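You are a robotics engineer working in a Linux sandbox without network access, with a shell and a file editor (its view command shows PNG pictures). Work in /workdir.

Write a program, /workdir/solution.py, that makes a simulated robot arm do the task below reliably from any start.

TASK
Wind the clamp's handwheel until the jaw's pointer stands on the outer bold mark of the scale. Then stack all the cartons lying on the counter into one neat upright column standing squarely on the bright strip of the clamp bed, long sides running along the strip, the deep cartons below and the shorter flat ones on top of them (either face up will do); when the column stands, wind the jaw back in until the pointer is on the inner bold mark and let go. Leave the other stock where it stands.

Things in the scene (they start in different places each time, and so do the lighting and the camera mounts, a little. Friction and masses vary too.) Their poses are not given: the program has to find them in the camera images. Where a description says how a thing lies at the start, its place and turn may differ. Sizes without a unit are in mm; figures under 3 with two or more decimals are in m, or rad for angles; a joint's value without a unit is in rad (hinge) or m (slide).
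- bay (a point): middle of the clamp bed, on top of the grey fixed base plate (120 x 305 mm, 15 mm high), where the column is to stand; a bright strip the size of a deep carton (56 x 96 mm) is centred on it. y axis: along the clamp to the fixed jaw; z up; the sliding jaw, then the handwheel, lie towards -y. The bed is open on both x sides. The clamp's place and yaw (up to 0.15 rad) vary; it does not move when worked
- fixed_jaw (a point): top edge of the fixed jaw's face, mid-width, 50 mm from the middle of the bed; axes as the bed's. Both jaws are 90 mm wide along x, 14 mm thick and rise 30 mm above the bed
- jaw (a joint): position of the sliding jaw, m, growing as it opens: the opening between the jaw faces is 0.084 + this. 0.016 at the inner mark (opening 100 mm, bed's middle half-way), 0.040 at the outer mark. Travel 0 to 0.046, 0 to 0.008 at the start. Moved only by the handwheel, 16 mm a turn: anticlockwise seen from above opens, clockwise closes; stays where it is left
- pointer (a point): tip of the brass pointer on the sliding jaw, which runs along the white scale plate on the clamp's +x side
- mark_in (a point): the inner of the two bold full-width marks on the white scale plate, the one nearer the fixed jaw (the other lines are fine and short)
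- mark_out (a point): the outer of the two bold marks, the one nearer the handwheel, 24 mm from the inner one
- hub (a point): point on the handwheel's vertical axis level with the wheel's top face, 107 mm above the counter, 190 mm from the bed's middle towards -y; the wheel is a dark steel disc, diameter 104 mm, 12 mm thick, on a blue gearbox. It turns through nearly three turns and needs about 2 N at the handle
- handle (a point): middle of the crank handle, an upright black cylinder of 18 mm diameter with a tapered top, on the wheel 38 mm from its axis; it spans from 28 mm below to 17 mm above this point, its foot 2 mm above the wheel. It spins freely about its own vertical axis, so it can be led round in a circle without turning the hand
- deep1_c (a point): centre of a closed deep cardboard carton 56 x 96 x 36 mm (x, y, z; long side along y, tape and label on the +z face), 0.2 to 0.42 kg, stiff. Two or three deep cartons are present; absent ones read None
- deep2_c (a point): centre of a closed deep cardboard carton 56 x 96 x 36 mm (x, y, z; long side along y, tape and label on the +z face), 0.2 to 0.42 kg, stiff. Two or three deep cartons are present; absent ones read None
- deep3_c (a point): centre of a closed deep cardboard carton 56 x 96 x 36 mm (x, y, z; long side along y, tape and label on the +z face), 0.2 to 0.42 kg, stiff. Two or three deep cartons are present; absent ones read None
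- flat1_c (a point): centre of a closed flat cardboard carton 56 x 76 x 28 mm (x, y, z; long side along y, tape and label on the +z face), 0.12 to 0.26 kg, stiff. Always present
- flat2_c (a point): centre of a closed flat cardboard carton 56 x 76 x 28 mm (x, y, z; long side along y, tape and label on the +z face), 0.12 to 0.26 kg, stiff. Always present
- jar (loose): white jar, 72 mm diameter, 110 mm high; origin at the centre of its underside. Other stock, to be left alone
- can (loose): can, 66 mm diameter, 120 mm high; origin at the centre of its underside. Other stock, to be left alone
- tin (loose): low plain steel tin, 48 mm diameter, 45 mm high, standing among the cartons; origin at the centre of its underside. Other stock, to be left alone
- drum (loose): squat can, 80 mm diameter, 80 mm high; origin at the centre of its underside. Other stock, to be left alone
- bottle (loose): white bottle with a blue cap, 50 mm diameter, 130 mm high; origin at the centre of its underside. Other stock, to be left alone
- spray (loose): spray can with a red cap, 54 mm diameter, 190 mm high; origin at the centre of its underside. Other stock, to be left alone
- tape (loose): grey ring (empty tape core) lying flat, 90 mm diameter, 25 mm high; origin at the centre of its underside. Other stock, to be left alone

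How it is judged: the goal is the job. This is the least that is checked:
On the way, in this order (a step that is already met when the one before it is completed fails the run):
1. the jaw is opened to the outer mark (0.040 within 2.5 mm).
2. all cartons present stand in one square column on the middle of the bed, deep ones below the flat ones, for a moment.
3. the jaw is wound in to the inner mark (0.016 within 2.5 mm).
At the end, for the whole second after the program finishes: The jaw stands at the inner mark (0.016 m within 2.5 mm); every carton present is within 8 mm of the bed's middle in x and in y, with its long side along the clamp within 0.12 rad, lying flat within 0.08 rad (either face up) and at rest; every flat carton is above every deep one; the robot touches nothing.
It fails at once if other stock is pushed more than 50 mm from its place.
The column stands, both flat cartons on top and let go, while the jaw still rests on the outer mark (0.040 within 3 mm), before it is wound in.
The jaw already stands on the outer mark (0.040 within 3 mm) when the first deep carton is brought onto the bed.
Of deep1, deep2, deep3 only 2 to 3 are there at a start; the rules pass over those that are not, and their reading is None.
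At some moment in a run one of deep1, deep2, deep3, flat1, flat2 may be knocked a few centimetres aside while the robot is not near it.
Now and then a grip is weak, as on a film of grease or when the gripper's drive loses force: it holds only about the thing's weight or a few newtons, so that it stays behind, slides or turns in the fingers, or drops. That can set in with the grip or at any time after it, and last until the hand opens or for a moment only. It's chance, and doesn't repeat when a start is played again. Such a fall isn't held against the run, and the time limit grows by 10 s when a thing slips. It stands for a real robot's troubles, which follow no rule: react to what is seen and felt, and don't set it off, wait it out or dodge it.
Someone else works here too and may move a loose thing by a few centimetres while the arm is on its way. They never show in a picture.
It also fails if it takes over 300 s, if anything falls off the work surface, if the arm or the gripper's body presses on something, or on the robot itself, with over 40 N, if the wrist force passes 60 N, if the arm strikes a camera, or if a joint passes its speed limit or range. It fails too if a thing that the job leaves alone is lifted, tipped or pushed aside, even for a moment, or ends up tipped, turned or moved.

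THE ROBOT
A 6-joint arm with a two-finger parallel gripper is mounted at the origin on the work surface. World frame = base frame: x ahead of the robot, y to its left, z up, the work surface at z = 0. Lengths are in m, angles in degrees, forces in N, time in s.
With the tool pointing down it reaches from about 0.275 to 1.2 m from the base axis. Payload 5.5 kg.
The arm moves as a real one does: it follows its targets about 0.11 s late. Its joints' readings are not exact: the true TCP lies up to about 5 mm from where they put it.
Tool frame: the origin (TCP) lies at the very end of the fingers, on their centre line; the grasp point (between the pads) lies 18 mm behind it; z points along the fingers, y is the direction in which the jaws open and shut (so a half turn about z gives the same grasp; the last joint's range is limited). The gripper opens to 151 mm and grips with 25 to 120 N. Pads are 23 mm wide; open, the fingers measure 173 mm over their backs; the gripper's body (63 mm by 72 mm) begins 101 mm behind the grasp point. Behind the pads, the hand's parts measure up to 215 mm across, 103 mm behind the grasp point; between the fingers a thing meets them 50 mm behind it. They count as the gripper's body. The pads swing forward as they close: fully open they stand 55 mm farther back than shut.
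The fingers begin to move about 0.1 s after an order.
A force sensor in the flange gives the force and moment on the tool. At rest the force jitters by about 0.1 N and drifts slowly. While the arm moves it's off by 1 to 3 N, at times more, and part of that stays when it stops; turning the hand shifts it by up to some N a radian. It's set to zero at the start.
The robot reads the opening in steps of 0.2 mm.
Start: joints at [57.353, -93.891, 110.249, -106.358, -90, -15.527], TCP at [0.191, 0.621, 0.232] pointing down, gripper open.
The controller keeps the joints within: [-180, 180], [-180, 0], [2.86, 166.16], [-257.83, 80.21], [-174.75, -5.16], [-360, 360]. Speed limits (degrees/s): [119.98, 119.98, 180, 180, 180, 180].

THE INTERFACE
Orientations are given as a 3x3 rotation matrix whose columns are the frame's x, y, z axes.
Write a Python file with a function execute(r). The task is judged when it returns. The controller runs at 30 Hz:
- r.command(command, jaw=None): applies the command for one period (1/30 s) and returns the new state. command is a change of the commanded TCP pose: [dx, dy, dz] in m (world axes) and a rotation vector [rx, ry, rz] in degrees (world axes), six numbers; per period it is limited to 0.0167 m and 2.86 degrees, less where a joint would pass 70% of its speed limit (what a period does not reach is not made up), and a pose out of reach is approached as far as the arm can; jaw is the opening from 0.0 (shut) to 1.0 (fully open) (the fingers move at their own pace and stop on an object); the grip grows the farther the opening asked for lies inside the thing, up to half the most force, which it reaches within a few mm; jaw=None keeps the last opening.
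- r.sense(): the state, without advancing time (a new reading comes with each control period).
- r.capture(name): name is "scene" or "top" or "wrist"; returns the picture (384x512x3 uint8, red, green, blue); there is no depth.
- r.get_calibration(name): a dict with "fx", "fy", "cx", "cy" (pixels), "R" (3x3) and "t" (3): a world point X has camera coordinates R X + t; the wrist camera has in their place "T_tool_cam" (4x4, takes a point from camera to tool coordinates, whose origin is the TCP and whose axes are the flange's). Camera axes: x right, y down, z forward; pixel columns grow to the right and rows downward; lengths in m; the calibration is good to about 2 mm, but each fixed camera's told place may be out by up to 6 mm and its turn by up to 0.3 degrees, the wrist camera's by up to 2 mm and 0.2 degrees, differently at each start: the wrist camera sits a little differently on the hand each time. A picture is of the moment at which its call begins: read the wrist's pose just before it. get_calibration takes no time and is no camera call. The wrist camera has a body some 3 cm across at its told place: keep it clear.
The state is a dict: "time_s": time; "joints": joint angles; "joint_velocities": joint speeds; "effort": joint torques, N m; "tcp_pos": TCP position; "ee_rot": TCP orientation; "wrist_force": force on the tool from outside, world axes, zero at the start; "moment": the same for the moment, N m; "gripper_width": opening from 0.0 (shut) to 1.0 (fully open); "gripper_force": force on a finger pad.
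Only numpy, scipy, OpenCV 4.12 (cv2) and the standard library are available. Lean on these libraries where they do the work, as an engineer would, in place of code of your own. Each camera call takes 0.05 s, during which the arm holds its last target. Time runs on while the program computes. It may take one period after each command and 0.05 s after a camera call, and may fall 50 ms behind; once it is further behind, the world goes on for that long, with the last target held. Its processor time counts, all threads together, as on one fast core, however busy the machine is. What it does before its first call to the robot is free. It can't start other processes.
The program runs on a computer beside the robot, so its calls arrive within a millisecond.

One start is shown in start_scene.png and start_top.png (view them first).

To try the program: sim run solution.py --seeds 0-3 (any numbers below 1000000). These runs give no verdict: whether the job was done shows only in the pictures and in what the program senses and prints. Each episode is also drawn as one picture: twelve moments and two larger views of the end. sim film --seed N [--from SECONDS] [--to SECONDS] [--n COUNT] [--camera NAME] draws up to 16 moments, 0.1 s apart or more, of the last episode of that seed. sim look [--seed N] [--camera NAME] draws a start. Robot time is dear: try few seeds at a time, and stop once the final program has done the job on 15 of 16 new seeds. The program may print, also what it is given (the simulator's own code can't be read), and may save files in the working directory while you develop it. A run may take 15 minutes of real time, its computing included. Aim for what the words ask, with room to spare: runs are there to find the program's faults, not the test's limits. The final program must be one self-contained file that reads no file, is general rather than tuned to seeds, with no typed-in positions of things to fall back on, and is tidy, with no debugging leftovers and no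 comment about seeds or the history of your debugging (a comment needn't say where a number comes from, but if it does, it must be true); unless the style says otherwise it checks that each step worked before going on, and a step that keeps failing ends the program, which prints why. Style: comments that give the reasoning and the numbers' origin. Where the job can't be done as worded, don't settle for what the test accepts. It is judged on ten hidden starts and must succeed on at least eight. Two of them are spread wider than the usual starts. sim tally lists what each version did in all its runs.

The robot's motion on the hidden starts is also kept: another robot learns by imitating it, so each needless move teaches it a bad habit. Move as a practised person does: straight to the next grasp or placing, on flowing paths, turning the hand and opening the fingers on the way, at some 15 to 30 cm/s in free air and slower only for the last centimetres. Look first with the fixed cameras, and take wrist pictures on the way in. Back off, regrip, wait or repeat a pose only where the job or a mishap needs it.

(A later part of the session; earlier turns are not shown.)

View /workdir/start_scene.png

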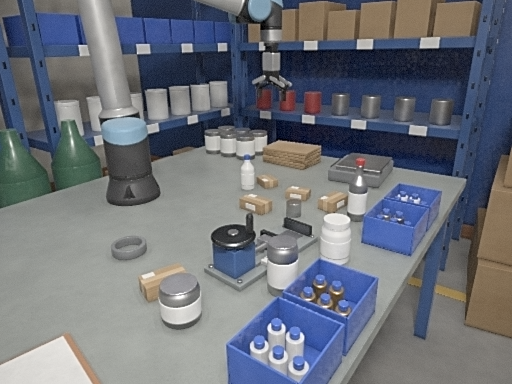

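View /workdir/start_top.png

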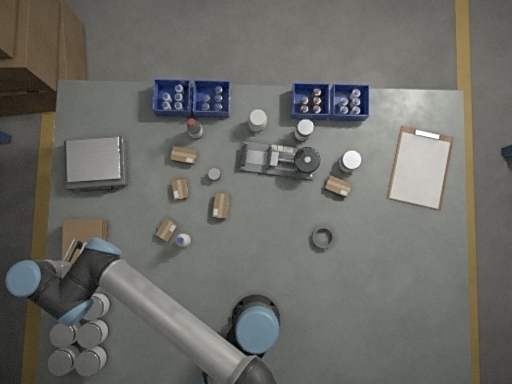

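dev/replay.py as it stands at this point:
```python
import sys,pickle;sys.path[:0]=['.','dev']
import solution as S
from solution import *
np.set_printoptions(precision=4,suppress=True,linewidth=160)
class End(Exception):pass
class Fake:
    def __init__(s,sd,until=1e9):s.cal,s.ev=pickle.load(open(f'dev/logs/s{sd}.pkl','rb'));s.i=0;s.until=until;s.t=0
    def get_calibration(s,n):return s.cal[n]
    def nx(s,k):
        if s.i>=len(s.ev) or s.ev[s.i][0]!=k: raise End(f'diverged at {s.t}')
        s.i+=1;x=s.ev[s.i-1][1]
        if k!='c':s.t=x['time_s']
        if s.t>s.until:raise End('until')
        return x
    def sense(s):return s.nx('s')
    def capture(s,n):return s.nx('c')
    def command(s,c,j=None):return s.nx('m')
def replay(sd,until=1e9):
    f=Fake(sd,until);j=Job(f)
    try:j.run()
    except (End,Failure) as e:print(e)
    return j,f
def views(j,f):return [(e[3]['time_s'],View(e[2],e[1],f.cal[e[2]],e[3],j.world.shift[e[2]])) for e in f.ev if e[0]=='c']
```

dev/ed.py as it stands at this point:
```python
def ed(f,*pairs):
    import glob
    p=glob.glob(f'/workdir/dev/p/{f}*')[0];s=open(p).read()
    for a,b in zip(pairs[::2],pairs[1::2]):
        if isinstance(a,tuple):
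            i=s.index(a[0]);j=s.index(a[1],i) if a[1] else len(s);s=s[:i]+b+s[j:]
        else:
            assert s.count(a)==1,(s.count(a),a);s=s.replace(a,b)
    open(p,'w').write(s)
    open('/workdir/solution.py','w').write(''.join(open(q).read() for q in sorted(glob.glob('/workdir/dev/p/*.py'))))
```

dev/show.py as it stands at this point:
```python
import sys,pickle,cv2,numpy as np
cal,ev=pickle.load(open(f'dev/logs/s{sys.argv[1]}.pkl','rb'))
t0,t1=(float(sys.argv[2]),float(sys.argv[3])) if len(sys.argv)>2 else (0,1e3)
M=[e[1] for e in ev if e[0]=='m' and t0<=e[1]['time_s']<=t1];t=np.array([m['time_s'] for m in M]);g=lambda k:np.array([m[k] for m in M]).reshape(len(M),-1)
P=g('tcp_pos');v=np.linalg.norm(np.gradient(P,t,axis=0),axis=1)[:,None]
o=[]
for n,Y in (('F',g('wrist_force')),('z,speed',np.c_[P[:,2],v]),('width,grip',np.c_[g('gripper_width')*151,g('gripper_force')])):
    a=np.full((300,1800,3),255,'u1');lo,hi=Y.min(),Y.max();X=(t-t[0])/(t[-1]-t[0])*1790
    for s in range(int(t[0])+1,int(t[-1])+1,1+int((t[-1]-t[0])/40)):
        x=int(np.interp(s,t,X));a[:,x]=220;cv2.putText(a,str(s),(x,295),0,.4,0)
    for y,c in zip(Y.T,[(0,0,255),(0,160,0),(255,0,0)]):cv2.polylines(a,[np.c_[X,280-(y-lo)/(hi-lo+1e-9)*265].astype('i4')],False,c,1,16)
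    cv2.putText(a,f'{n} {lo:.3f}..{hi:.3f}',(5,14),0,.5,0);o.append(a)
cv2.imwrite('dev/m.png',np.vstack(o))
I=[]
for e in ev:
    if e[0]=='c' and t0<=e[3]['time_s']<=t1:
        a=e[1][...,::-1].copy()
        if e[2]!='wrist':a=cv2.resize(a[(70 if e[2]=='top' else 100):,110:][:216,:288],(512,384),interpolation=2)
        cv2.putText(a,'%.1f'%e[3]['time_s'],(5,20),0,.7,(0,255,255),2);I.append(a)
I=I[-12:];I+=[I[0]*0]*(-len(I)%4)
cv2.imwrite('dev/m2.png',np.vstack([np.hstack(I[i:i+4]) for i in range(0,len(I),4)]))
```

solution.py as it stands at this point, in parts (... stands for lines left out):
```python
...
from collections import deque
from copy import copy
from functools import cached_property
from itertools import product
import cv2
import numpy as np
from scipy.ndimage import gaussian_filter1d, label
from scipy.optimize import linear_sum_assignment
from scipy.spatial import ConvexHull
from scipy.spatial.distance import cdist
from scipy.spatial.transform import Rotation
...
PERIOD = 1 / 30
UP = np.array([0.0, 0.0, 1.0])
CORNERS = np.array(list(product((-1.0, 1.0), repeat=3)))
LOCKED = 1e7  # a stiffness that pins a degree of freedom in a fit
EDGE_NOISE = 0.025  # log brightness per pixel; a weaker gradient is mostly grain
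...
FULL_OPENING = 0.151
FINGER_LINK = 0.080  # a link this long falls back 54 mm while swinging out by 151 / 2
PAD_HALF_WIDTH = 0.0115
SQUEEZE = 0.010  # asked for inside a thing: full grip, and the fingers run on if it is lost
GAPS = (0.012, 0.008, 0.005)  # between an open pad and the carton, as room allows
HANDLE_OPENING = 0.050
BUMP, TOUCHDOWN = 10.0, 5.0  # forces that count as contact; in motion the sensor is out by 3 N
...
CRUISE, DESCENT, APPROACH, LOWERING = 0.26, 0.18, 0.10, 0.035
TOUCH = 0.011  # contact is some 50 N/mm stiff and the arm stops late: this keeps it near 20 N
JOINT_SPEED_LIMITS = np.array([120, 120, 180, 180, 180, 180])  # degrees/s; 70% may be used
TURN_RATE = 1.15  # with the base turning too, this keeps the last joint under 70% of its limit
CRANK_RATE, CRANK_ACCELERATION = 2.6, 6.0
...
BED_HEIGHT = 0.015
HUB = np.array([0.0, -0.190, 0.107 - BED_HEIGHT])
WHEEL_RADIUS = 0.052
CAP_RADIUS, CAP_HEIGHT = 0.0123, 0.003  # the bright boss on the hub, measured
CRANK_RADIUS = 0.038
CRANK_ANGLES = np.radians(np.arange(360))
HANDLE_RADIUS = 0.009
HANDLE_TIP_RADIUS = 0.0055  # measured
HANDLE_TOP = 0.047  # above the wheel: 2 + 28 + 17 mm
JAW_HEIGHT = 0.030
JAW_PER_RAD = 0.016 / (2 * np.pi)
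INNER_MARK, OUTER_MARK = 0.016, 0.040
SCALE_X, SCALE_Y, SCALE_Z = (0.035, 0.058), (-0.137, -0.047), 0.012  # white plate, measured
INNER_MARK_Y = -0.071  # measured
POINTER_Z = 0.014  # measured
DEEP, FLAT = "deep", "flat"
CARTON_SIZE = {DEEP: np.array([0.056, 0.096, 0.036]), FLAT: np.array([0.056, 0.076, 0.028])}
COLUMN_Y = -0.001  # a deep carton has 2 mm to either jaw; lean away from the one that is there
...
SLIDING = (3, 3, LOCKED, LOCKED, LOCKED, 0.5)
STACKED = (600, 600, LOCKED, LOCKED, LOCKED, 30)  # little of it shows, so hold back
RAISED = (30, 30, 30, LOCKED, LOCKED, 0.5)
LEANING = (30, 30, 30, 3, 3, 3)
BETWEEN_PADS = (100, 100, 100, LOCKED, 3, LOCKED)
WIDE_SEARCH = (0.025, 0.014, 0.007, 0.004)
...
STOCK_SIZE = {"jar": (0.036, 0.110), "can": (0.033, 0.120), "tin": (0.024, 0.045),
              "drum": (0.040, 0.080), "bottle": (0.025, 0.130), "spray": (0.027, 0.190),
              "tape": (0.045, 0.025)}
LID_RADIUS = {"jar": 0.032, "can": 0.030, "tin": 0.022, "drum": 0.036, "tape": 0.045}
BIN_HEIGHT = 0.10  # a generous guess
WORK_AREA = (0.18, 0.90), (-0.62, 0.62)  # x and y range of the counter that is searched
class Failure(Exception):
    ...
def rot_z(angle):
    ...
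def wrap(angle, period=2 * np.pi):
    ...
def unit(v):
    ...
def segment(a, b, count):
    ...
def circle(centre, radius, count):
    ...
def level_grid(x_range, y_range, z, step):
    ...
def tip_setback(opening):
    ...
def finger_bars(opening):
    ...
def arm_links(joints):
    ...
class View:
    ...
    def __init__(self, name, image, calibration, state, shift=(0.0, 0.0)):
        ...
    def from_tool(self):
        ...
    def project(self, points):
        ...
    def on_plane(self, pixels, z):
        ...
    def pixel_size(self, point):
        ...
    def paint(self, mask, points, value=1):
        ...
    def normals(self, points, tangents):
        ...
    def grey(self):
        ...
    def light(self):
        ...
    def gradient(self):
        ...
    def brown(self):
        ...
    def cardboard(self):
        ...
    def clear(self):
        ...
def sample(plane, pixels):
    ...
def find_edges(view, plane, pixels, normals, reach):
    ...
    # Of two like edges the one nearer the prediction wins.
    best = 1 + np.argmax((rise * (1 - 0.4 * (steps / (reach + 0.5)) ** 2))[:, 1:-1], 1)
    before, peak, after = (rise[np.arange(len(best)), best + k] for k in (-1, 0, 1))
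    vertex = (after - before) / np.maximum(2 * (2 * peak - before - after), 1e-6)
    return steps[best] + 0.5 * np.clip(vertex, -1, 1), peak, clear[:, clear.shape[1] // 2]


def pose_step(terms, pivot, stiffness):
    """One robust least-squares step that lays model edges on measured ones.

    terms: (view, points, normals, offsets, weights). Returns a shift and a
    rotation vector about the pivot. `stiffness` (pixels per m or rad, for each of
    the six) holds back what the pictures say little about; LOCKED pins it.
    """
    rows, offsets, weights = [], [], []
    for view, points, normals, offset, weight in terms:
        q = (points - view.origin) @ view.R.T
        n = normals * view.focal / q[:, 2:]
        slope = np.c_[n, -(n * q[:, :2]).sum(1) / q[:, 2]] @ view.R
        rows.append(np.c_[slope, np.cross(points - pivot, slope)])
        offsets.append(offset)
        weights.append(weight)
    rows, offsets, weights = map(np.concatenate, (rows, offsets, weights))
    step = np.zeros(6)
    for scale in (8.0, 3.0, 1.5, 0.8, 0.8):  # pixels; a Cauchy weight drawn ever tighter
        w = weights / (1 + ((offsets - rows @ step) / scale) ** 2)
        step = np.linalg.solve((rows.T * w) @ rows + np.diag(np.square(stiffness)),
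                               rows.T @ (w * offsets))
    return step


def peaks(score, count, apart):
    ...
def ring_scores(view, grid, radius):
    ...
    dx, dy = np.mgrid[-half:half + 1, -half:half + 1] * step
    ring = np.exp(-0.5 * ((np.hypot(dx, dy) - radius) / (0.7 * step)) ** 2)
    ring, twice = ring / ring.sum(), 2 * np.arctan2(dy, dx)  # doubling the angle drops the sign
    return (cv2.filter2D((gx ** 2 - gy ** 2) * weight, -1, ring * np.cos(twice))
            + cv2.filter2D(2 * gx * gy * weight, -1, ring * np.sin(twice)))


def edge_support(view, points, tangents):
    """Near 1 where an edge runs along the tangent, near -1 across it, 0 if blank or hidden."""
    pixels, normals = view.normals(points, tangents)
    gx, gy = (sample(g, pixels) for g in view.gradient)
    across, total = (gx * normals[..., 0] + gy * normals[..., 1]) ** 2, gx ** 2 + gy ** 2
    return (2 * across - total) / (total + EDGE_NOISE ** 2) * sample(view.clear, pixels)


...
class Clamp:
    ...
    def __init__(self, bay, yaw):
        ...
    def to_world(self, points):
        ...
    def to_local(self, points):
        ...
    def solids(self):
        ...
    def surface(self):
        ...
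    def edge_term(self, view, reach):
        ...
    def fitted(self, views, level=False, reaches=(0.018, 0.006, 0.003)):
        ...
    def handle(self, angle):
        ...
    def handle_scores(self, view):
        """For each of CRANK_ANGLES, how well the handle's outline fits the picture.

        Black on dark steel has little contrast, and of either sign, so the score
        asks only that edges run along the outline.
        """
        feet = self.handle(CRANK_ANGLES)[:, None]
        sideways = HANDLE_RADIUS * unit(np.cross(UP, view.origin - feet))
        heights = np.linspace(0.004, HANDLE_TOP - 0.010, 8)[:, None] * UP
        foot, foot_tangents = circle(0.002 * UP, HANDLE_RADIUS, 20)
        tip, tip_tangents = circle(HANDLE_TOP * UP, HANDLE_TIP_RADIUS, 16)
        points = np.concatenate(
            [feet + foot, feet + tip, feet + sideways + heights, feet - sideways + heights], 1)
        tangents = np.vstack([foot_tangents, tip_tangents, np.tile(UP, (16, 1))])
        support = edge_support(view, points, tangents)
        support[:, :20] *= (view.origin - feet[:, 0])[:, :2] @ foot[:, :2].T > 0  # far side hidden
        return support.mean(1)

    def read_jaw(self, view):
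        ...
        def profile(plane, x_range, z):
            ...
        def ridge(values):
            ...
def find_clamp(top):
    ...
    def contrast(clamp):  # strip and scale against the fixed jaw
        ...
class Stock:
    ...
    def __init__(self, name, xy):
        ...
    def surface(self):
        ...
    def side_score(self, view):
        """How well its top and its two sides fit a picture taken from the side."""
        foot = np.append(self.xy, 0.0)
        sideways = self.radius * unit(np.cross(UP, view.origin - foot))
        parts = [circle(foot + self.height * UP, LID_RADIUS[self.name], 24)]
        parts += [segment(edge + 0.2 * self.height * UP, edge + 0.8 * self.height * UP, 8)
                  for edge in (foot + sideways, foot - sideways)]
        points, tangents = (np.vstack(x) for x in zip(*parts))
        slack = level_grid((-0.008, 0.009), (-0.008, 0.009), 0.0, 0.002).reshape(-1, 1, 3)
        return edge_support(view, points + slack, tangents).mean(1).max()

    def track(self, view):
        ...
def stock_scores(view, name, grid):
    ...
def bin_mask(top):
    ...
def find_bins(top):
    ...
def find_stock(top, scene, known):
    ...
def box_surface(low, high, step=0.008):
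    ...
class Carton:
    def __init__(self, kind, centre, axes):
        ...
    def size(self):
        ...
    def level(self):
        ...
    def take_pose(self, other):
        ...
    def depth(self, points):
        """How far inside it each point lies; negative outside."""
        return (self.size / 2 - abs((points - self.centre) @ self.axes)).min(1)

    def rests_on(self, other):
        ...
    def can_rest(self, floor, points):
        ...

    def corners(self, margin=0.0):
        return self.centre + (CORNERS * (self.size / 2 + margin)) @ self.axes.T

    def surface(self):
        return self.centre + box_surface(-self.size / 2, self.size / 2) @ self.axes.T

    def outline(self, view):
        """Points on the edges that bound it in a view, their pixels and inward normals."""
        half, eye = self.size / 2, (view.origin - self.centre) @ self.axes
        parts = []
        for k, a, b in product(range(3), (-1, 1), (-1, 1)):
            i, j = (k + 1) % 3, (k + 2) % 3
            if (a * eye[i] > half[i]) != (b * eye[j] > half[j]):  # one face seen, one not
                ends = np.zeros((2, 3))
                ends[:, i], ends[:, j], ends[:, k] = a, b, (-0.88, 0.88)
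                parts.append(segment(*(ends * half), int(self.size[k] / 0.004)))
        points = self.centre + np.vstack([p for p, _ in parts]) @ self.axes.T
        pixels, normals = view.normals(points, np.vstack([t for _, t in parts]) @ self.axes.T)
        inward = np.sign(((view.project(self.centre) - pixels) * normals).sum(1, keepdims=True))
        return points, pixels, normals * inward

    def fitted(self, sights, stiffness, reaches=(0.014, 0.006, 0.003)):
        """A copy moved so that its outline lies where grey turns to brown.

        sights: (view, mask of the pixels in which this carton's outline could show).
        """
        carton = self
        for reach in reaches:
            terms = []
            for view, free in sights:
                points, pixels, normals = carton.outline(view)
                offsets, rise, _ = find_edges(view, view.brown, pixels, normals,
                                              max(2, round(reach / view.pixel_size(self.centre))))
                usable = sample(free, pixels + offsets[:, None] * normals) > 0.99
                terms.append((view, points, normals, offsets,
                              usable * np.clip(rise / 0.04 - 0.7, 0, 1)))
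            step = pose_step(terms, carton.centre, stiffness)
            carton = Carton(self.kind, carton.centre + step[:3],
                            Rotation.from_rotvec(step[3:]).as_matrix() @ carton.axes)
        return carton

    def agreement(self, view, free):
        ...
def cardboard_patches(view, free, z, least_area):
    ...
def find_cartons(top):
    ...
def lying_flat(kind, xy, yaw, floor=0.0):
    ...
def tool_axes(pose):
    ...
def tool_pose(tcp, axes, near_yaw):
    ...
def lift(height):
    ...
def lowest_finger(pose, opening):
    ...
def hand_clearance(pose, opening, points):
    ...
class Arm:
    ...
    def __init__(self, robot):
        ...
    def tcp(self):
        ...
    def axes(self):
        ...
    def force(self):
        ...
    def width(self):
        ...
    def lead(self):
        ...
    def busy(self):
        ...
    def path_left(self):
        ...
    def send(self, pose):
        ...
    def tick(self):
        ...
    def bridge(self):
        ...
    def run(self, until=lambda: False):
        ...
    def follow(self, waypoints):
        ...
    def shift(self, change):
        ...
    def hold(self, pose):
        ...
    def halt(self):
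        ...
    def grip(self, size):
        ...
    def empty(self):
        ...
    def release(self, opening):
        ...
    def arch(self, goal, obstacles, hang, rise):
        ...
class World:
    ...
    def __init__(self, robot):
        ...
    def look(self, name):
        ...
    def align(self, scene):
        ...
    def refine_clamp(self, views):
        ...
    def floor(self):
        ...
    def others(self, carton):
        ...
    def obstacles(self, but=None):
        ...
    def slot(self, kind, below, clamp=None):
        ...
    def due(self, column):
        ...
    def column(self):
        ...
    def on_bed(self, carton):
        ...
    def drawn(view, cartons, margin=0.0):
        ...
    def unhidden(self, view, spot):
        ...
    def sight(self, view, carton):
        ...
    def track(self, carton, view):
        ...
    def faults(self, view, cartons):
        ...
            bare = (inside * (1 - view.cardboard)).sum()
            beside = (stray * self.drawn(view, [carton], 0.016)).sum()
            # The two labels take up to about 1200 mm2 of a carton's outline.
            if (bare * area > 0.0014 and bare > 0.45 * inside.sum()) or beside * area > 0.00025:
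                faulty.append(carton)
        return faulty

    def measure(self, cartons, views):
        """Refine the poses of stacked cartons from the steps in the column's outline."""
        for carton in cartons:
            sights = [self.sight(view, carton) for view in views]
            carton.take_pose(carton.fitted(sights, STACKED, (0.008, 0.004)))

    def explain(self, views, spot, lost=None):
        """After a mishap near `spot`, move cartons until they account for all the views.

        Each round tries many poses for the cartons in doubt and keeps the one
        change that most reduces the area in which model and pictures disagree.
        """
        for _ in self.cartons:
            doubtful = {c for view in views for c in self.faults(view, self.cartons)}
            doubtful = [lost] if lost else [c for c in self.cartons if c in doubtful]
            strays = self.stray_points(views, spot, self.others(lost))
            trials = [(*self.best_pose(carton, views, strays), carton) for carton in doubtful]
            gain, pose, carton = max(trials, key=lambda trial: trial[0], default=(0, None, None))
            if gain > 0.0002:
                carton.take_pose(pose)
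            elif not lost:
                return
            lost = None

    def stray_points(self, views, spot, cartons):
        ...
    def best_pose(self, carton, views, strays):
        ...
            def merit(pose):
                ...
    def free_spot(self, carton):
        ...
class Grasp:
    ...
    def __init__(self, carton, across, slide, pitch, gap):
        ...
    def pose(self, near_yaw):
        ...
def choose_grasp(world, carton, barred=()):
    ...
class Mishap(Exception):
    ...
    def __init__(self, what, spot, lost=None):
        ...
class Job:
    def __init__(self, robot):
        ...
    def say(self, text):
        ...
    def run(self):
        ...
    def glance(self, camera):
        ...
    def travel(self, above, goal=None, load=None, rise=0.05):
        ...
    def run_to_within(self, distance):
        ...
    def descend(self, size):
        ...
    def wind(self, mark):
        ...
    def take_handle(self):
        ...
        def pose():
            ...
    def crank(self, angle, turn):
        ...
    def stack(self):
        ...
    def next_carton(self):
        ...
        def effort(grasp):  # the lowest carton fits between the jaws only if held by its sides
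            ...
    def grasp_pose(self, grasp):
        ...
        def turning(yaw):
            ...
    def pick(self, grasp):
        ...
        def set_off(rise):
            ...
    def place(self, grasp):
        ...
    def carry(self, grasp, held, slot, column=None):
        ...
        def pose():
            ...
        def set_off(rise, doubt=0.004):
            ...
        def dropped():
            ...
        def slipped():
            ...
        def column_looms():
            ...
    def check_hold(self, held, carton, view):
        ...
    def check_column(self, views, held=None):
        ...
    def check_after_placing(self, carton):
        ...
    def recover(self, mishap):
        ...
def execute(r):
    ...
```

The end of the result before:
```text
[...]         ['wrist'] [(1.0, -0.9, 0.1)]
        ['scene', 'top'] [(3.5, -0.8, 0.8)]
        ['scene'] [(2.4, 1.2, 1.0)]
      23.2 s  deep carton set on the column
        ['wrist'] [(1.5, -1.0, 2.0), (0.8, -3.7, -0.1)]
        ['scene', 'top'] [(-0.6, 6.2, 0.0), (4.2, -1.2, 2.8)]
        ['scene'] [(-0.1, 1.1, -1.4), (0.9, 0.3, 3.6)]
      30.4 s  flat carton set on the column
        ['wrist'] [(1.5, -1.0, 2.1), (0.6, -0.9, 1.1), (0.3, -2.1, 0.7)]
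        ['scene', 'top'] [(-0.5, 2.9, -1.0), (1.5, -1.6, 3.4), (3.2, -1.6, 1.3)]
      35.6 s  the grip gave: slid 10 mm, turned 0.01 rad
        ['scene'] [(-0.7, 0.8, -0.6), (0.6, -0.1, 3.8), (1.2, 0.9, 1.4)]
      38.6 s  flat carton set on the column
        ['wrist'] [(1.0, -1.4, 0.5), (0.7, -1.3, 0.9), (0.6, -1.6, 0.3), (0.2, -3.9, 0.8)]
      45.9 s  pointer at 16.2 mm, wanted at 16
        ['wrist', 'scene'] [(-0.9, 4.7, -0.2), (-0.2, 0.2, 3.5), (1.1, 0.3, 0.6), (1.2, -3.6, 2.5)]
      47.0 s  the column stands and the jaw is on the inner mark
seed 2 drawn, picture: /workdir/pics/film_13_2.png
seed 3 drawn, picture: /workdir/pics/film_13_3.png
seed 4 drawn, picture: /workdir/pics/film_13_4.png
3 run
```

```bash
cd /workdir; python3 dev/show.py 2 0 21; cp dev/m.png dev/a.png; cp dev/m2.png dev/a2.png; python3 dev/show.py 3 28 66; python3 - <<'E'
import sys,io,contextlib;sys.path.insert(0,'dev')
from replay import *
o=[];data=[]
orig=Job.check_column
def cc(self,views,held=None):
    col=[copy(c) for c in self.world.column() if c is not held]
    if col: data.append((sd,self.arm.state['time_s'],views,col,self.world.clamp,[copy(s) for s in self.world.stock],[copy(c) for c in self.world.cartons if c not in self.world.column() or c is held]))
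    orig(self,views,held)
Job.check_column=cc
for sd in (2,3,4):
    with contextlib.redirect_stdout(io.StringIO()): replay(sd)
pickle.dump(data,open('dev/cols.pkl','wb'))
for sd in (2,3,4):
  D=[d for d in data if d[0]==sd]
  for d in ([x for x in D if len(x[2])==2][k] for k in (2,-1)):
    for v in d[2]:
        P=v.project(np.vstack([c.corners() for c in d[3]]));m=(P.min(0)+P.max(0))/2;k=480/(np.ptp(P,axis=0).max()*1.5)
        a=cv2.warpAffine(v.image,np.array([[k,0,240-k*m[0]],[0,k,240-k*m[1]]]),(480,480),flags=2)
        for c in d[3]:
            for q in c.outline(v)[1]:cv2.circle(a,tuple(((q-m)*k+240).round().astype(int).tolist()),1,(0,255,0),-1)
        o.append(a[...,::-1])
cv2.imwrite('dev/m2.png',np.vstack([np.hstack(o[i:i+4]) for i in(0,4,8)]))
E
```

View /workdir/dev/a.png

View /workdir/dev/a2.png

View /workdir/dev/m2.png

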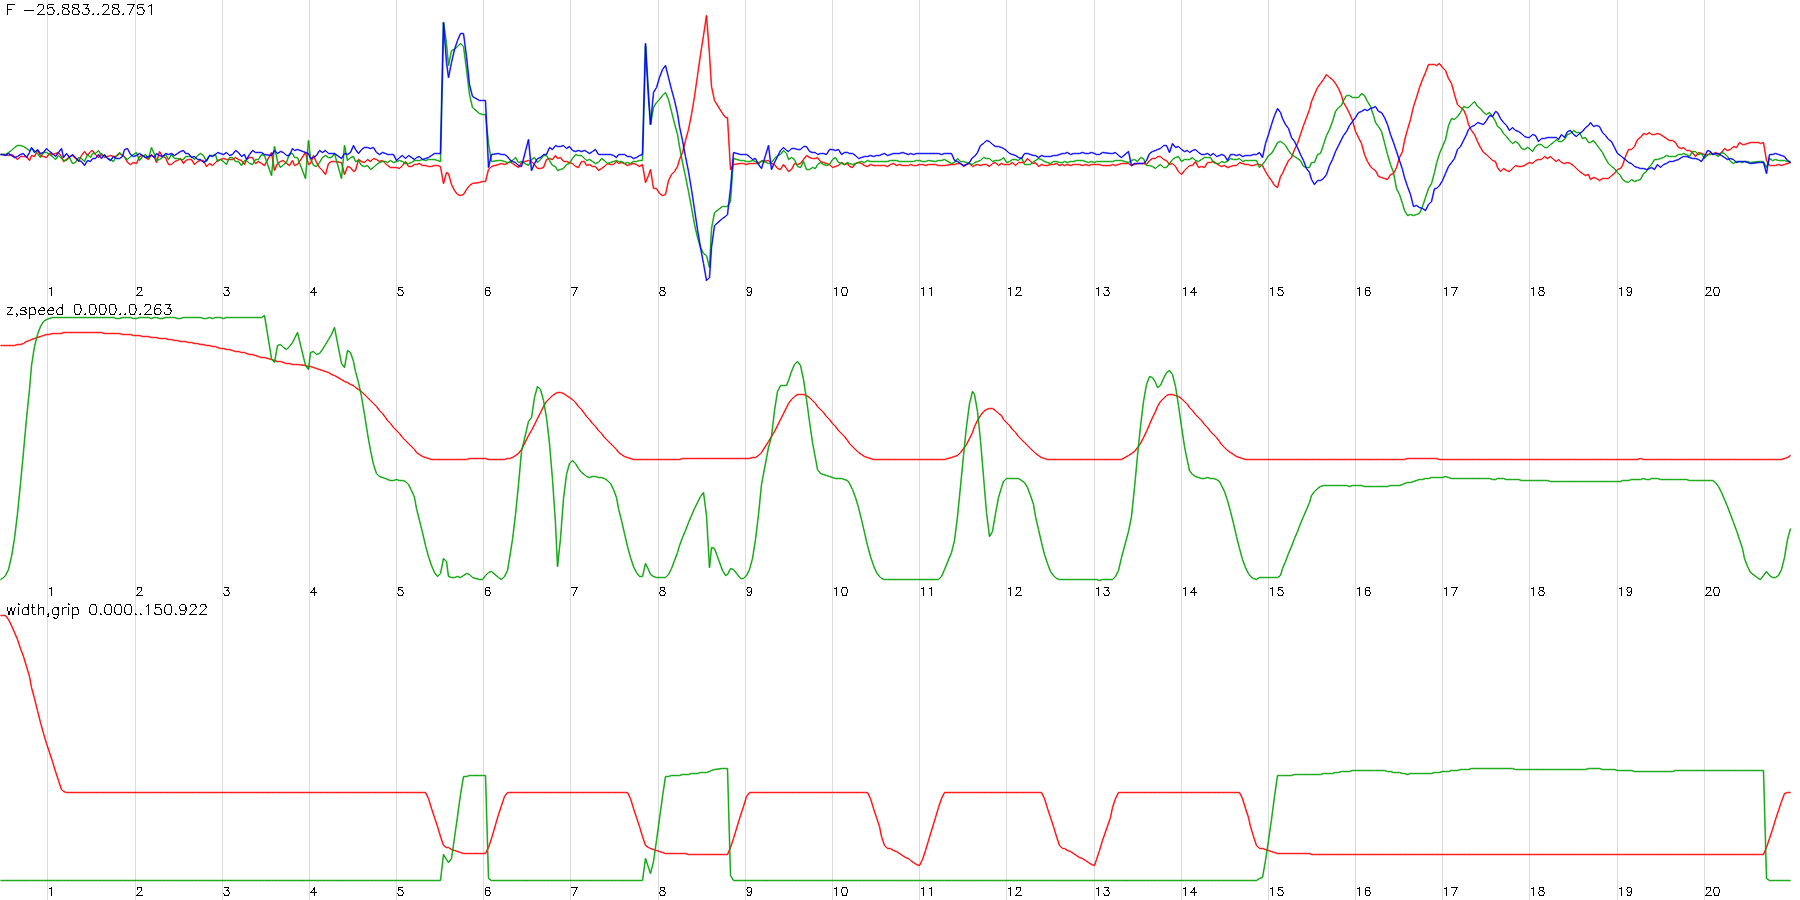

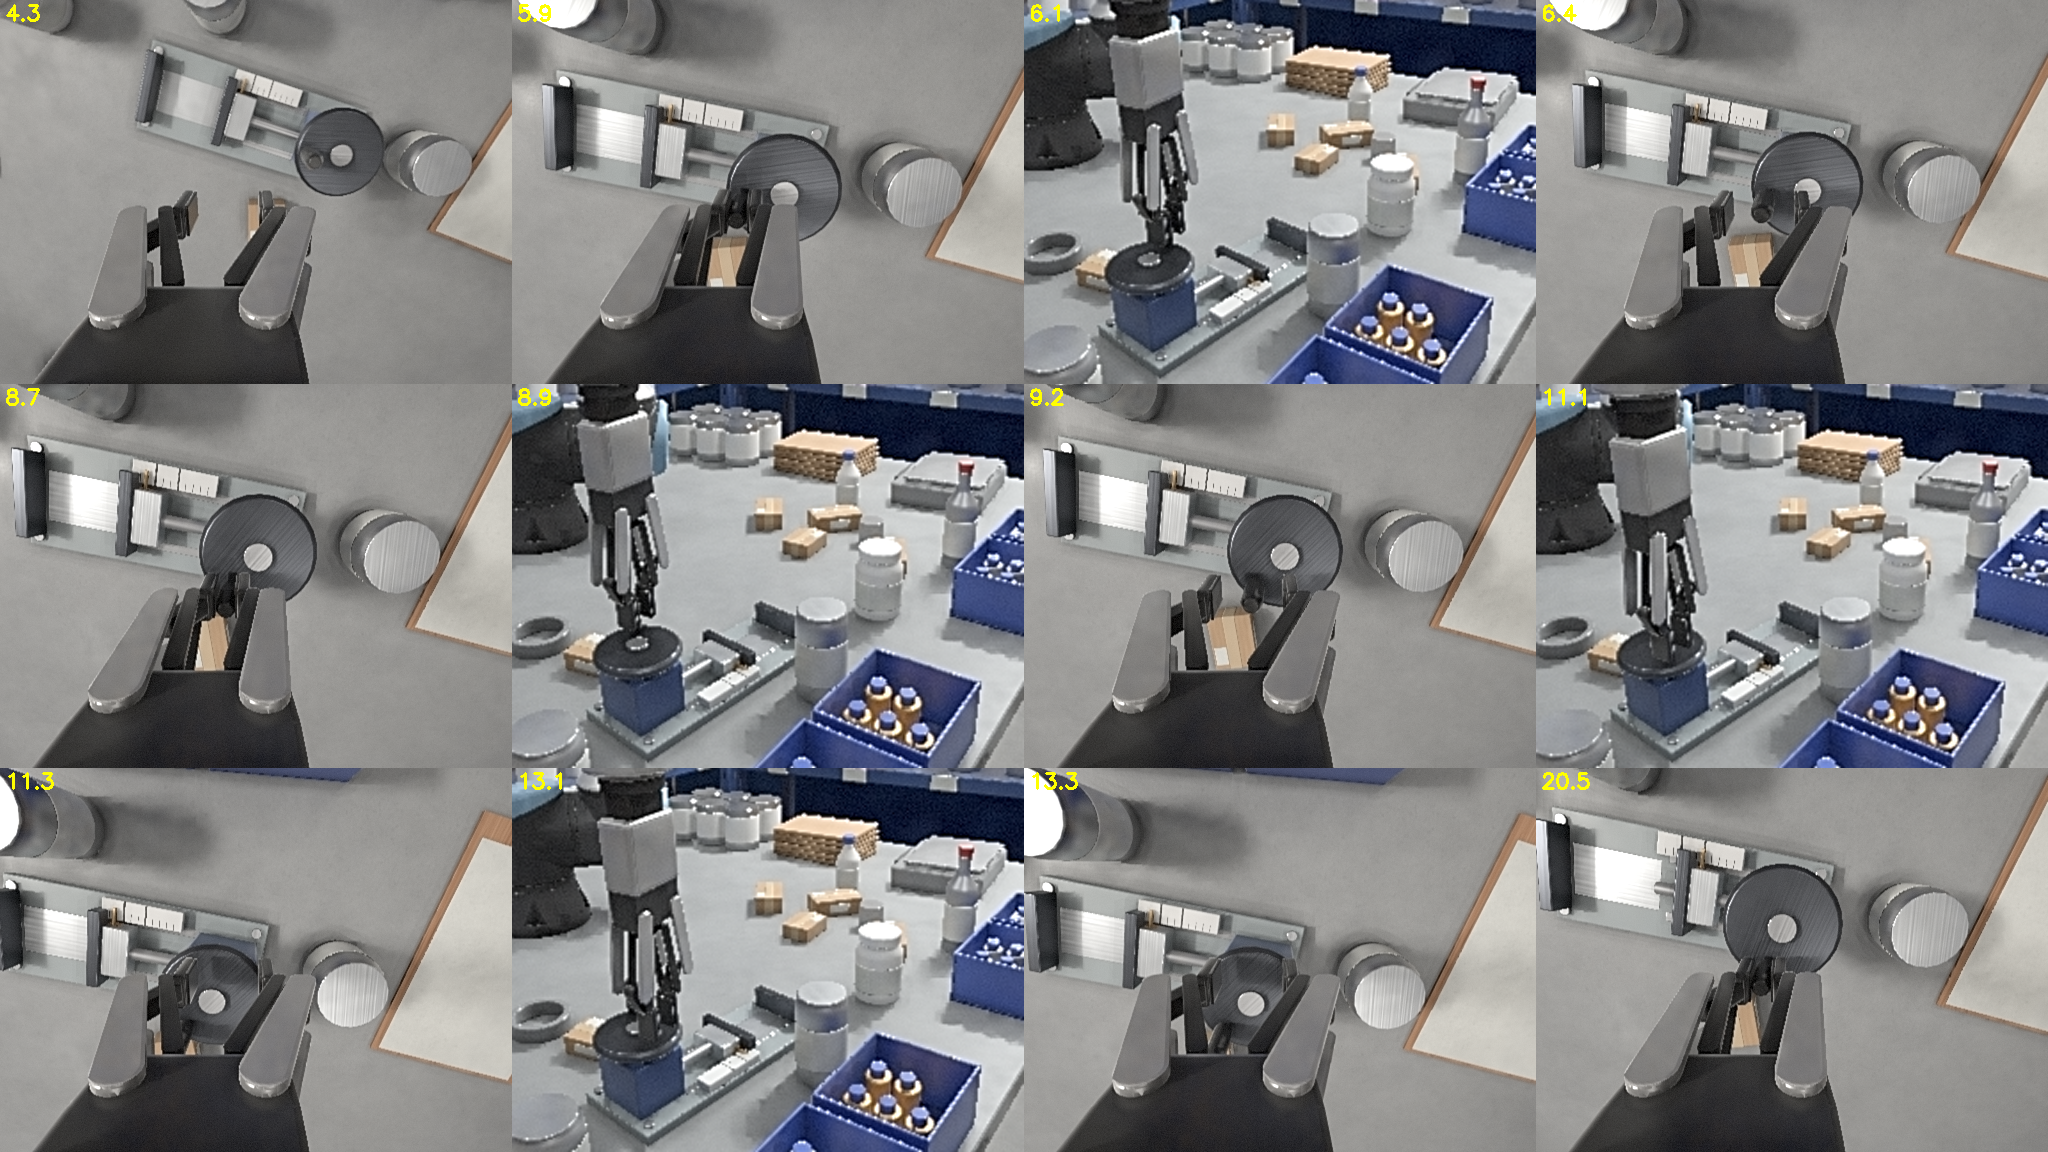

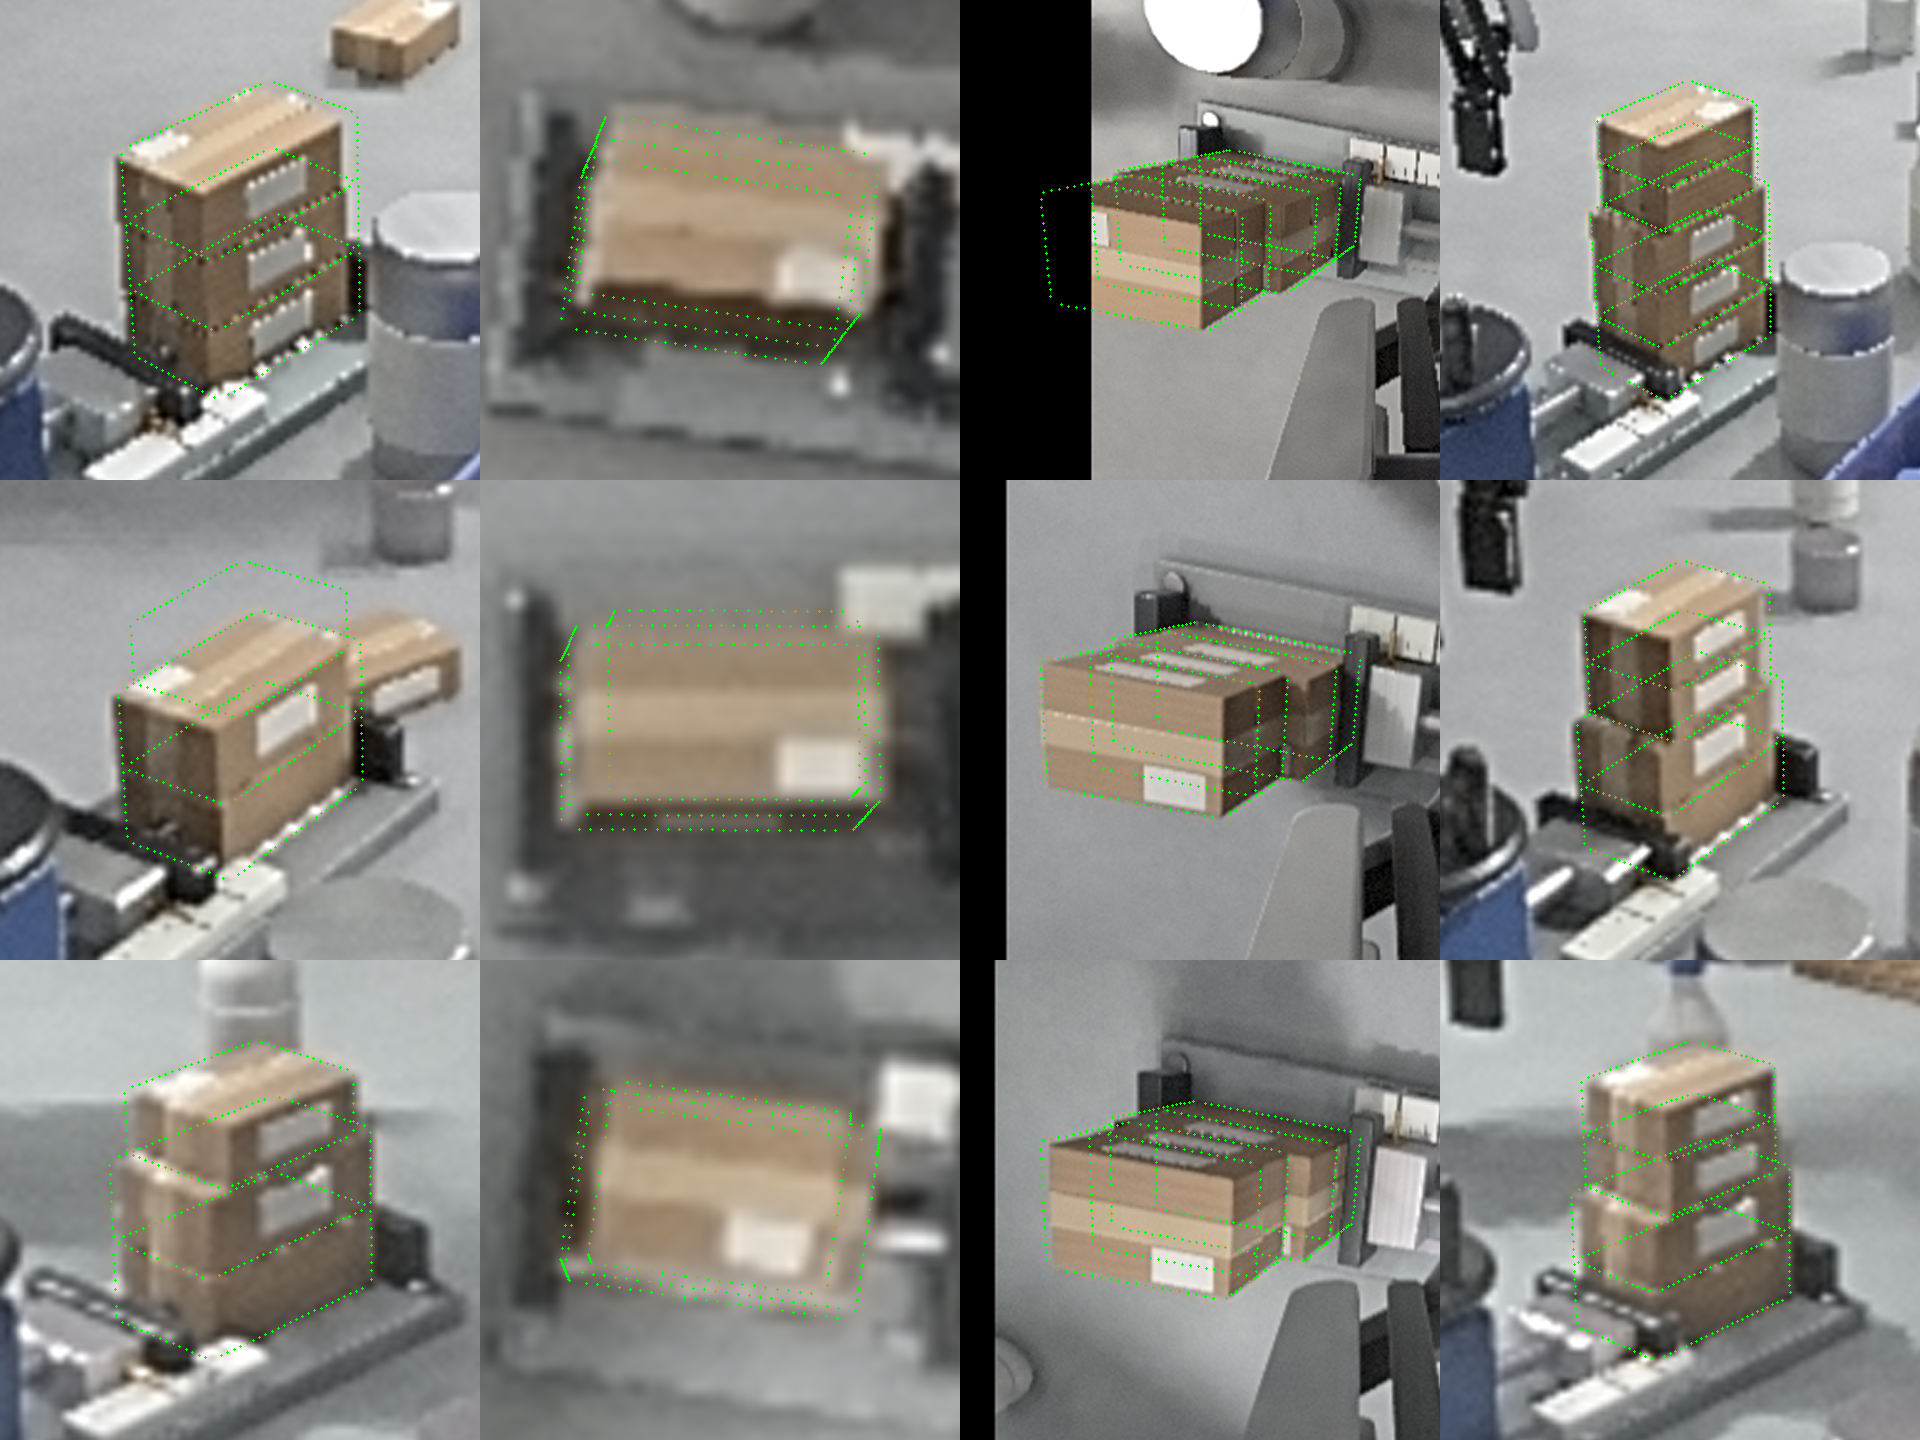

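```bash
cd /workdir/dev; python3 - <<'E'
from ed import ed
ed('20',"def pose_step",'''def edge_slopes(view, points, normals, pivot):
    """How many pixels each edge moves along its normal per shift, and per turn about the pivot."""
    q = (points - view.origin) @ view.R.T
    n = normals * view.focal / q[:, 2:]
    slope = np.c_[n, -(n * q[:, :2]).sum(1) / q[:, 2]] @ view.R
    return np.c_[slope, np.cross(points - pivot, slope)]


def pose_step''',("    rows, offsets, weights = [], [], []","    step = np.zeros(6)"),'''    rows = np.vstack([edge_slopes(*term[:3], pivot) for term in terms])
    offsets, weights = (np.concatenate([term[k] for term in terms]) for k in (3, 4))
''',("def edge_support",None),'''def edge_support(view, pixels, normals):
    """Near 1 where an edge has that normal, near -1 if it runs across, 0 if blank or hidden."""
    gx, gy = (sample(g, pixels) for g in view.gradient)
    across, total = (gx * normals[..., 0] + gy * normals[..., 1]) ** 2, gx ** 2 + gy ** 2
    return (2 * across - total) / (total + EDGE_NOISE ** 2) * sample(view.clear, pixels)
''')
ed('30',"edge_support(view, points, tangents)","edge_support(view, *view.normals(points, tangents))")
ed('40',"edge_support(view, points + slack, tangents)","edge_support(view, *view.normals(points + slack, tangents))",
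'''    def outline(self, view):
        """Points on the edges that bound it in a view, their pixels and inward normals."""
''','''    def edges(self, view, inner=False):
        """Points on its outline in a view, their pixels and inward normals.

        With `inner`, the edges between its visible faces are included.
        """
''',"            if (a * eye[i] > half[i]) != (b * eye[j] > half[j]):  # one face seen, one not\n",'''            faces_seen = int(a * eye[i] > half[i]) + int(b * eye[j] > half[j])
            if faces_seen == 1 or (inner and faces_seen):
''',"carton.outline(view)","carton.edges(view)")
ed('60',("    def measure(","    def explain("),'''    def measure(self, carton, views):
        """A stacked carton's pose to a millimetre or two, if within 12 mm of the one known.

        Against other cartons it has no colour outline, so every shift and turn is
        tried for how well brightness edges of either sign suit it as well.
        """
        moves = np.stack(np.meshgrid(*[np.linspace(-0.012, 0.012, 17)] * 2,
                                     np.linspace(-0.15, 0.15, 11)), -1).reshape(-1, 3)
        steps = np.arange(-24, 24.1, 0.5)
        # Where the pictures say nothing, it stays where it was.
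        score = -3.0 * np.linalg.norm(moves / (0.01, 0.01, 0.12), axis=1)
        for view in views:
            points, pixels, normals = carton.edges(view, inner=True)
            rays = points + np.arange(0.006, 0.12, 0.008)[:, None, None] * unit(view.origin - points)
            seen = sample(self.unhidden(view, carton.centre), pixels) > 0.99
            for other in self.others(carton):
                seen &= other.depth(rays).max(0) < 0.001
                seen &= other.depth(points + 0.004 * unit(points - carton.centre) * UP) < -0.003  # seam
            if not seen.any():
                continue
            points, pixels, normals = points[seen], pixels[seen], normals[seen, None]
            line = pixels[:, None] + steps[:, None] * normals
            rise = sample(view.brown, line + 1.5 * normals) - sample(view.brown, line - 1.5 * normals)
            outermost = sample(self.drawn(view, self.cartons), pixels[:, None] - 3 * normals) == 0
            fitness = (np.maximum(edge_support(view, line, normals), 0)
                       + outermost * np.clip(rise / 0.1, 0, 1.5))
            slopes = edge_slopes(view, points, normals[:, 0], carton.centre)[:, [0, 1, 5]]
            places = np.stack(np.broadcast_arrays(2 * (moves @ slopes.T - steps[0]),
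                                                  np.arange(len(points))), -1)
            score += sample(gaussian_filter1d(fitness, 1.2), places).sum(1)
        x, y, turn = np.average(moves, 0, np.exp((score - score.max()) / 1.5))
        return Carton(carton.kind, carton.centre + (x, y, 0), rot_z(turn) @ carton.axes)

''')
ed('40',"@ self.axes)).min(1)","@ self.axes)).min(-1)")
ed('10',("STACKED =","RAISED ="),"")
E
cd ..; cat > dev/t4.py <<'E'
import sys,time;sys.path.insert(0,'dev')
from replay import *
rng=np.random.default_rng(0)
f=lambda c,cl:'(%4.1f %4.1f %4.1f)'%(*1000*cl.to_local(c.centre)[:2],100*wrap(np.arctan2(c.axes[1,0],c.axes[0,0])-cl.yaw,np.pi))
for sd,t,V,col,cl,st,rest in pickle.load(open('dev/cols.pkl','rb')):
    w=World.__new__(World);w.clamp=cl;w.stock=st;w.cartons=col+rest
    t0=time.process_time();m=w.measure(col[-1],V);ms=(time.process_time()-t0)*1e3
    s=f(m,cl);old=col[-1].centre
    for k in range(2):
        a=rng.uniform(0,6.3);olds=[c.centre for c in col]
        for c in col[-2:]:c.centre=c.centre+.008*np.array([np.cos(a),np.sin(a),0])
        s+=' p'+f(w.measure(col[-1],V),cl)
        for c,o in zip(col,olds):c.centre=o
    print(sd,'%.0f'%t,''.join(v.name[0] for v in V).ljust(2),s,'%dms'%ms,'|',*[f(w.measure(c,V),cl) for c in col[:-1]])
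E
python3 dev/t4.py
```

```text
2 34 w  ( 0.1 -1.0  2.1) p( 0.7 -0.8  0.4) p( 0.4 -0.5  2.6) 21ms |
2 39 st (-1.8 -4.5 -0.4) p(-1.7 -4.9  0.3) p(-1.5 -4.7 -0.1) 98ms |
2 42 s  (-1.5 -4.0 -1.4) p(-1.0 -4.6 -0.6) p(-1.2 -4.5 -1.4) 48ms |
2 43 w  (-0.0 -0.8  0.1) p(-0.2 -1.0  0.3) p( 0.6 -1.0 -0.0) 45ms | ( 0.9 -0.7  0.9)
2 47 st (-0.7 -5.1  1.3) p(-0.7 -4.9  1.2) p(-0.6 -4.4  0.0) 108ms | (-1.0  0.8 -1.4)
2 50 s  (-0.7 -6.0  2.9) p(-0.1 -6.7  2.8) p(-0.3 -6.4  3.6) 11ms | (-3.2  1.4 -3.4)
2 51 w  (-0.0 -0.9  2.3) p( 0.5 -0.4  0.7) p( 1.1 -0.6 -1.3) 8ms | ( 0.9 -0.6  0.8) ( 0.4 -0.3  0.4)
2 55 st (-0.1 -6.3  3.1) p(-0.0 -6.2  2.4) p(-0.5 -5.5  3.8) 23ms | (-0.1  2.0  1.0) (-5.3 -1.3  1.4)
2 57 s  (-0.2 -7.6  4.4) p( 0.2 -7.9  4.8) p(-0.2 -7.5  5.0) 11ms | (-3.3  0.8 -2.8) (-5.2 -1.7  4.8)
2 58 w  ( 0.0 -1.0  0.3) p( 0.5 -0.8  1.4) p( 0.3 -0.4  0.3) 8ms | ( 1.1 -0.9  0.9) ( 0.5 -0.3  0.4) ( 0.1 -0.3  2.2)
2 62 st (-5.2 -11.7 -1.6) p(-2.8 -9.5  0.4) p(-4.3  5.1 -3.4) 24ms | (-0.6  1.0  0.8) (-3.9 -3.5  3.3) (-4.4 -4.4  5.8)
2 68 st (-0.3 -5.3  2.9) p(-0.5 -6.1  2.2) p(-0.5 -6.1  2.3) 19ms | (-2.0  3.0  1.4) (-4.2 -3.8  4.6)
2 70 s  ( 0.3 -7.8  4.7) p( 0.6 -8.1  5.9) p(-0.2 -6.8  4.8) 10ms | (-3.3  1.7 -3.6) (-5.1 -1.7  5.0)
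2 71 w  ( 0.4 -0.9  1.5) p( 1.0 -0.9 -0.4) p( 0.9 -0.4  0.1) 8ms | ( 0.9 -0.5  1.5) ( 0.4 -0.3  0.3) ( 0.5  0.3  1.3)
2 75 st ( 0.7 -7.9  3.8) p( 0.8 -8.1  3.8) p( 0.8 -8.1  4.5) 22ms | (-0.9  1.9  0.7) (-4.3 -2.5  3.7) (-6.7 -1.3  7.6)
2 77 s  ( 2.2 -8.9  3.1) p( 2.5 -9.2  4.0) p( 1.2 -7.3  2.8) 9ms | (-3.3  1.0 -3.0) (-5.2 -1.7  5.0) (-7.8 -0.5  5.5)
2 78 w  ( 0.9 -0.3  0.1) p( 0.8 -0.7  0.2) p( 0.4 -1.2  0.8) 8ms | ( 1.1 -0.9  0.0) ( 0.4 -0.1  0.4) ( 0.9 -0.1  0.2) ( 1.1 -0.4  0.5)
2 86 ws (-0.4  1.8 -0.5) p(-0.7  1.7  0.7) p(-0.6  1.8  0.2) 24ms | (-1.1 -0.4 -1.7) ( 0.4 -1.0  4.7) (-1.9  1.8  2.0) (-0.9  0.9  3.4)
3 23 w  ( 0.7 -1.7  1.2) p( 0.8 -1.3  0.2) p( 1.0 -2.0 -0.6) 9ms |
3 26 st (-1.0 -1.9  1.1) p(-0.9 -1.2 -0.1) p(-1.4 -2.9  1.4) 79ms |
3 28 s  (-1.0 -3.7  3.3) p(-0.7 -4.8  4.1) p(-1.6 -2.5  4.0) 32ms |
3 29 s  (-2.6 -3.5  5.1) p(-3.2 -4.2  4.8) p(-5.4  0.6  0.6) 30ms |
3 29 s  (-3.1 -3.3  5.4) p(-4.5 -1.4  3.5) p(-2.3 -3.4  6.9) 32ms |
3 31 w  (-0.0 -2.5  0.0) p( 1.1 -2.0 -0.0) p( 0.3 -2.2 -0.1) 32ms | ( 0.9 -1.8  1.7)
3 33 st (-1.3 -4.8  1.5) p(-1.3 -4.5  1.4) p(-1.2 -5.1  1.6) 49ms | (-5.8 -0.3  3.2)
3 36 s  (-1.5 -4.5  1.1) p(-1.3 -5.2  1.7) p(-1.9 -3.9  1.1) 9ms | (-7.7  3.1  0.9)
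3 37 w  ( 0.9 -1.5  0.2) p( 1.3 -2.0 -0.1) p( 1.5 -1.8 -0.7) 6ms | ( 1.0 -1.8 -0.2) (-0.2 -2.5  2.2)
3 41 st (-4.9 -8.6  2.1) p(-5.0 10.7 -1.3) p(-4.9 10.7 -0.9) 19ms | (-4.4 -1.4  1.2) (-2.9 -1.9  0.7)
3 48 st (-1.5 -3.3  0.0) p(-1.5 -3.5 -0.2) p(-1.9 -3.2  0.1) 18ms | (-5.6 -1.2  1.6)
3 49 s  (-1.3 -4.8  1.1) p(-1.8 -4.1  1.0) p(-1.2 -5.0  1.3) 11ms | (-7.7  2.5  1.3)
3 50 w  ( 0.2 -1.4  1.0) p( 0.9 -1.2 -0.3) p( 1.0 -1.9  0.1) 7ms | ( 1.4 -1.5 -0.0) (-0.1 -2.6  1.2)
3 54 st (-1.5 -1.9  0.8) p(-1.7 -1.1  2.0) p(-2.4 -3.0  2.3) 18ms | (-4.1 -0.9  2.3) (-6.7  2.0  3.7)
3 57 s  (-1.4 -3.5  1.4) p(-2.0 -2.7  1.4) p(-1.1 -4.6  2.5) 8ms | (-7.6  2.9  1.0) (-4.9 -0.6  3.0)
3 58 w  ( 0.2 -1.0  0.6) p( 1.0 -1.2  0.2) p( 1.5 -1.0 -0.7) 8ms | ( 1.6 -1.4  0.8) (-0.7 -2.8  2.5) ( 0.7 -1.0  0.2)
3 67 ws (-0.0 -1.0  0.1) p(-0.7 -0.8  0.1) p(-0.2 -0.5  0.8) 19ms | (-2.7  2.2  0.0) (-2.3 -0.5  1.0) (-2.8  2.0  2.2)
4 17 w  ( 0.2 -1.1  2.5) p( 0.7 -2.3  0.2) p( 1.3 -1.8 -0.4) 8ms |
4 20 st ( 2.4 -1.1 -2.5) p( 2.2 -0.2 -2.2) p( 2.4  0.1 -0.9) 58ms |
4 22 s  ( 3.8 -2.2  1.2) p( 3.4 -2.9  1.0) p( 3.7 -2.2  1.1) 26ms |
4 23 w  ( 0.1 -1.0  1.3) p( 0.4 -2.0  0.5) p( 0.7 -1.8  0.7) 23ms | ( 1.6 -0.7  2.1)
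4 27 st ( 1.3  1.0  0.2) p( 1.4  1.2 -0.7) p( 1.4  0.9 -1.1) 69ms | ( 2.7 -0.2  1.1)
4 29 s  ( 2.3 -0.0  0.3) p( 2.5 -0.5  1.1) p( 1.9  0.2  0.4) 12ms | ( 2.7 -1.2 -0.1)
4 30 w  ( 0.1 -1.2  0.3) p( 0.6 -1.4  0.8) p( 0.4 -1.4  0.2) 7ms | ( 1.6 -0.7  2.5) ( 1.3 -0.1  0.4)
4 34 st ( 1.7  0.6  0.7) p( 0.8  2.5 -0.0) p( 2.4 -1.1  1.4) 19ms | ( 2.3 -0.7  0.6) (-0.3  1.2  2.3)
4 37 s  ( 3.1 -0.2 -0.2) p( 3.4 -1.0  0.4) p( 4.3 -1.0 -0.7) 8ms | ( 2.3 -0.9  0.2) (-0.1  2.0  0.7)
4 39 w  ( 0.4 -3.5  0.7) p( 0.7 -3.3  0.1) p( 0.8 -3.1  1.6) 8ms | ( 1.7 -0.6  2.7) ( 1.6  0.1  0.1) ( 1.5  0.1  0.7)
4 47 ws ( 0.9 -3.7  1.7) p( 0.8 -3.0  3.0) p( 0.9 -3.4  3.0) 22ms | ( 0.4 -1.5  0.2) (-6.5  7.4 -1.9) (-2.4  2.9  1.4)
```

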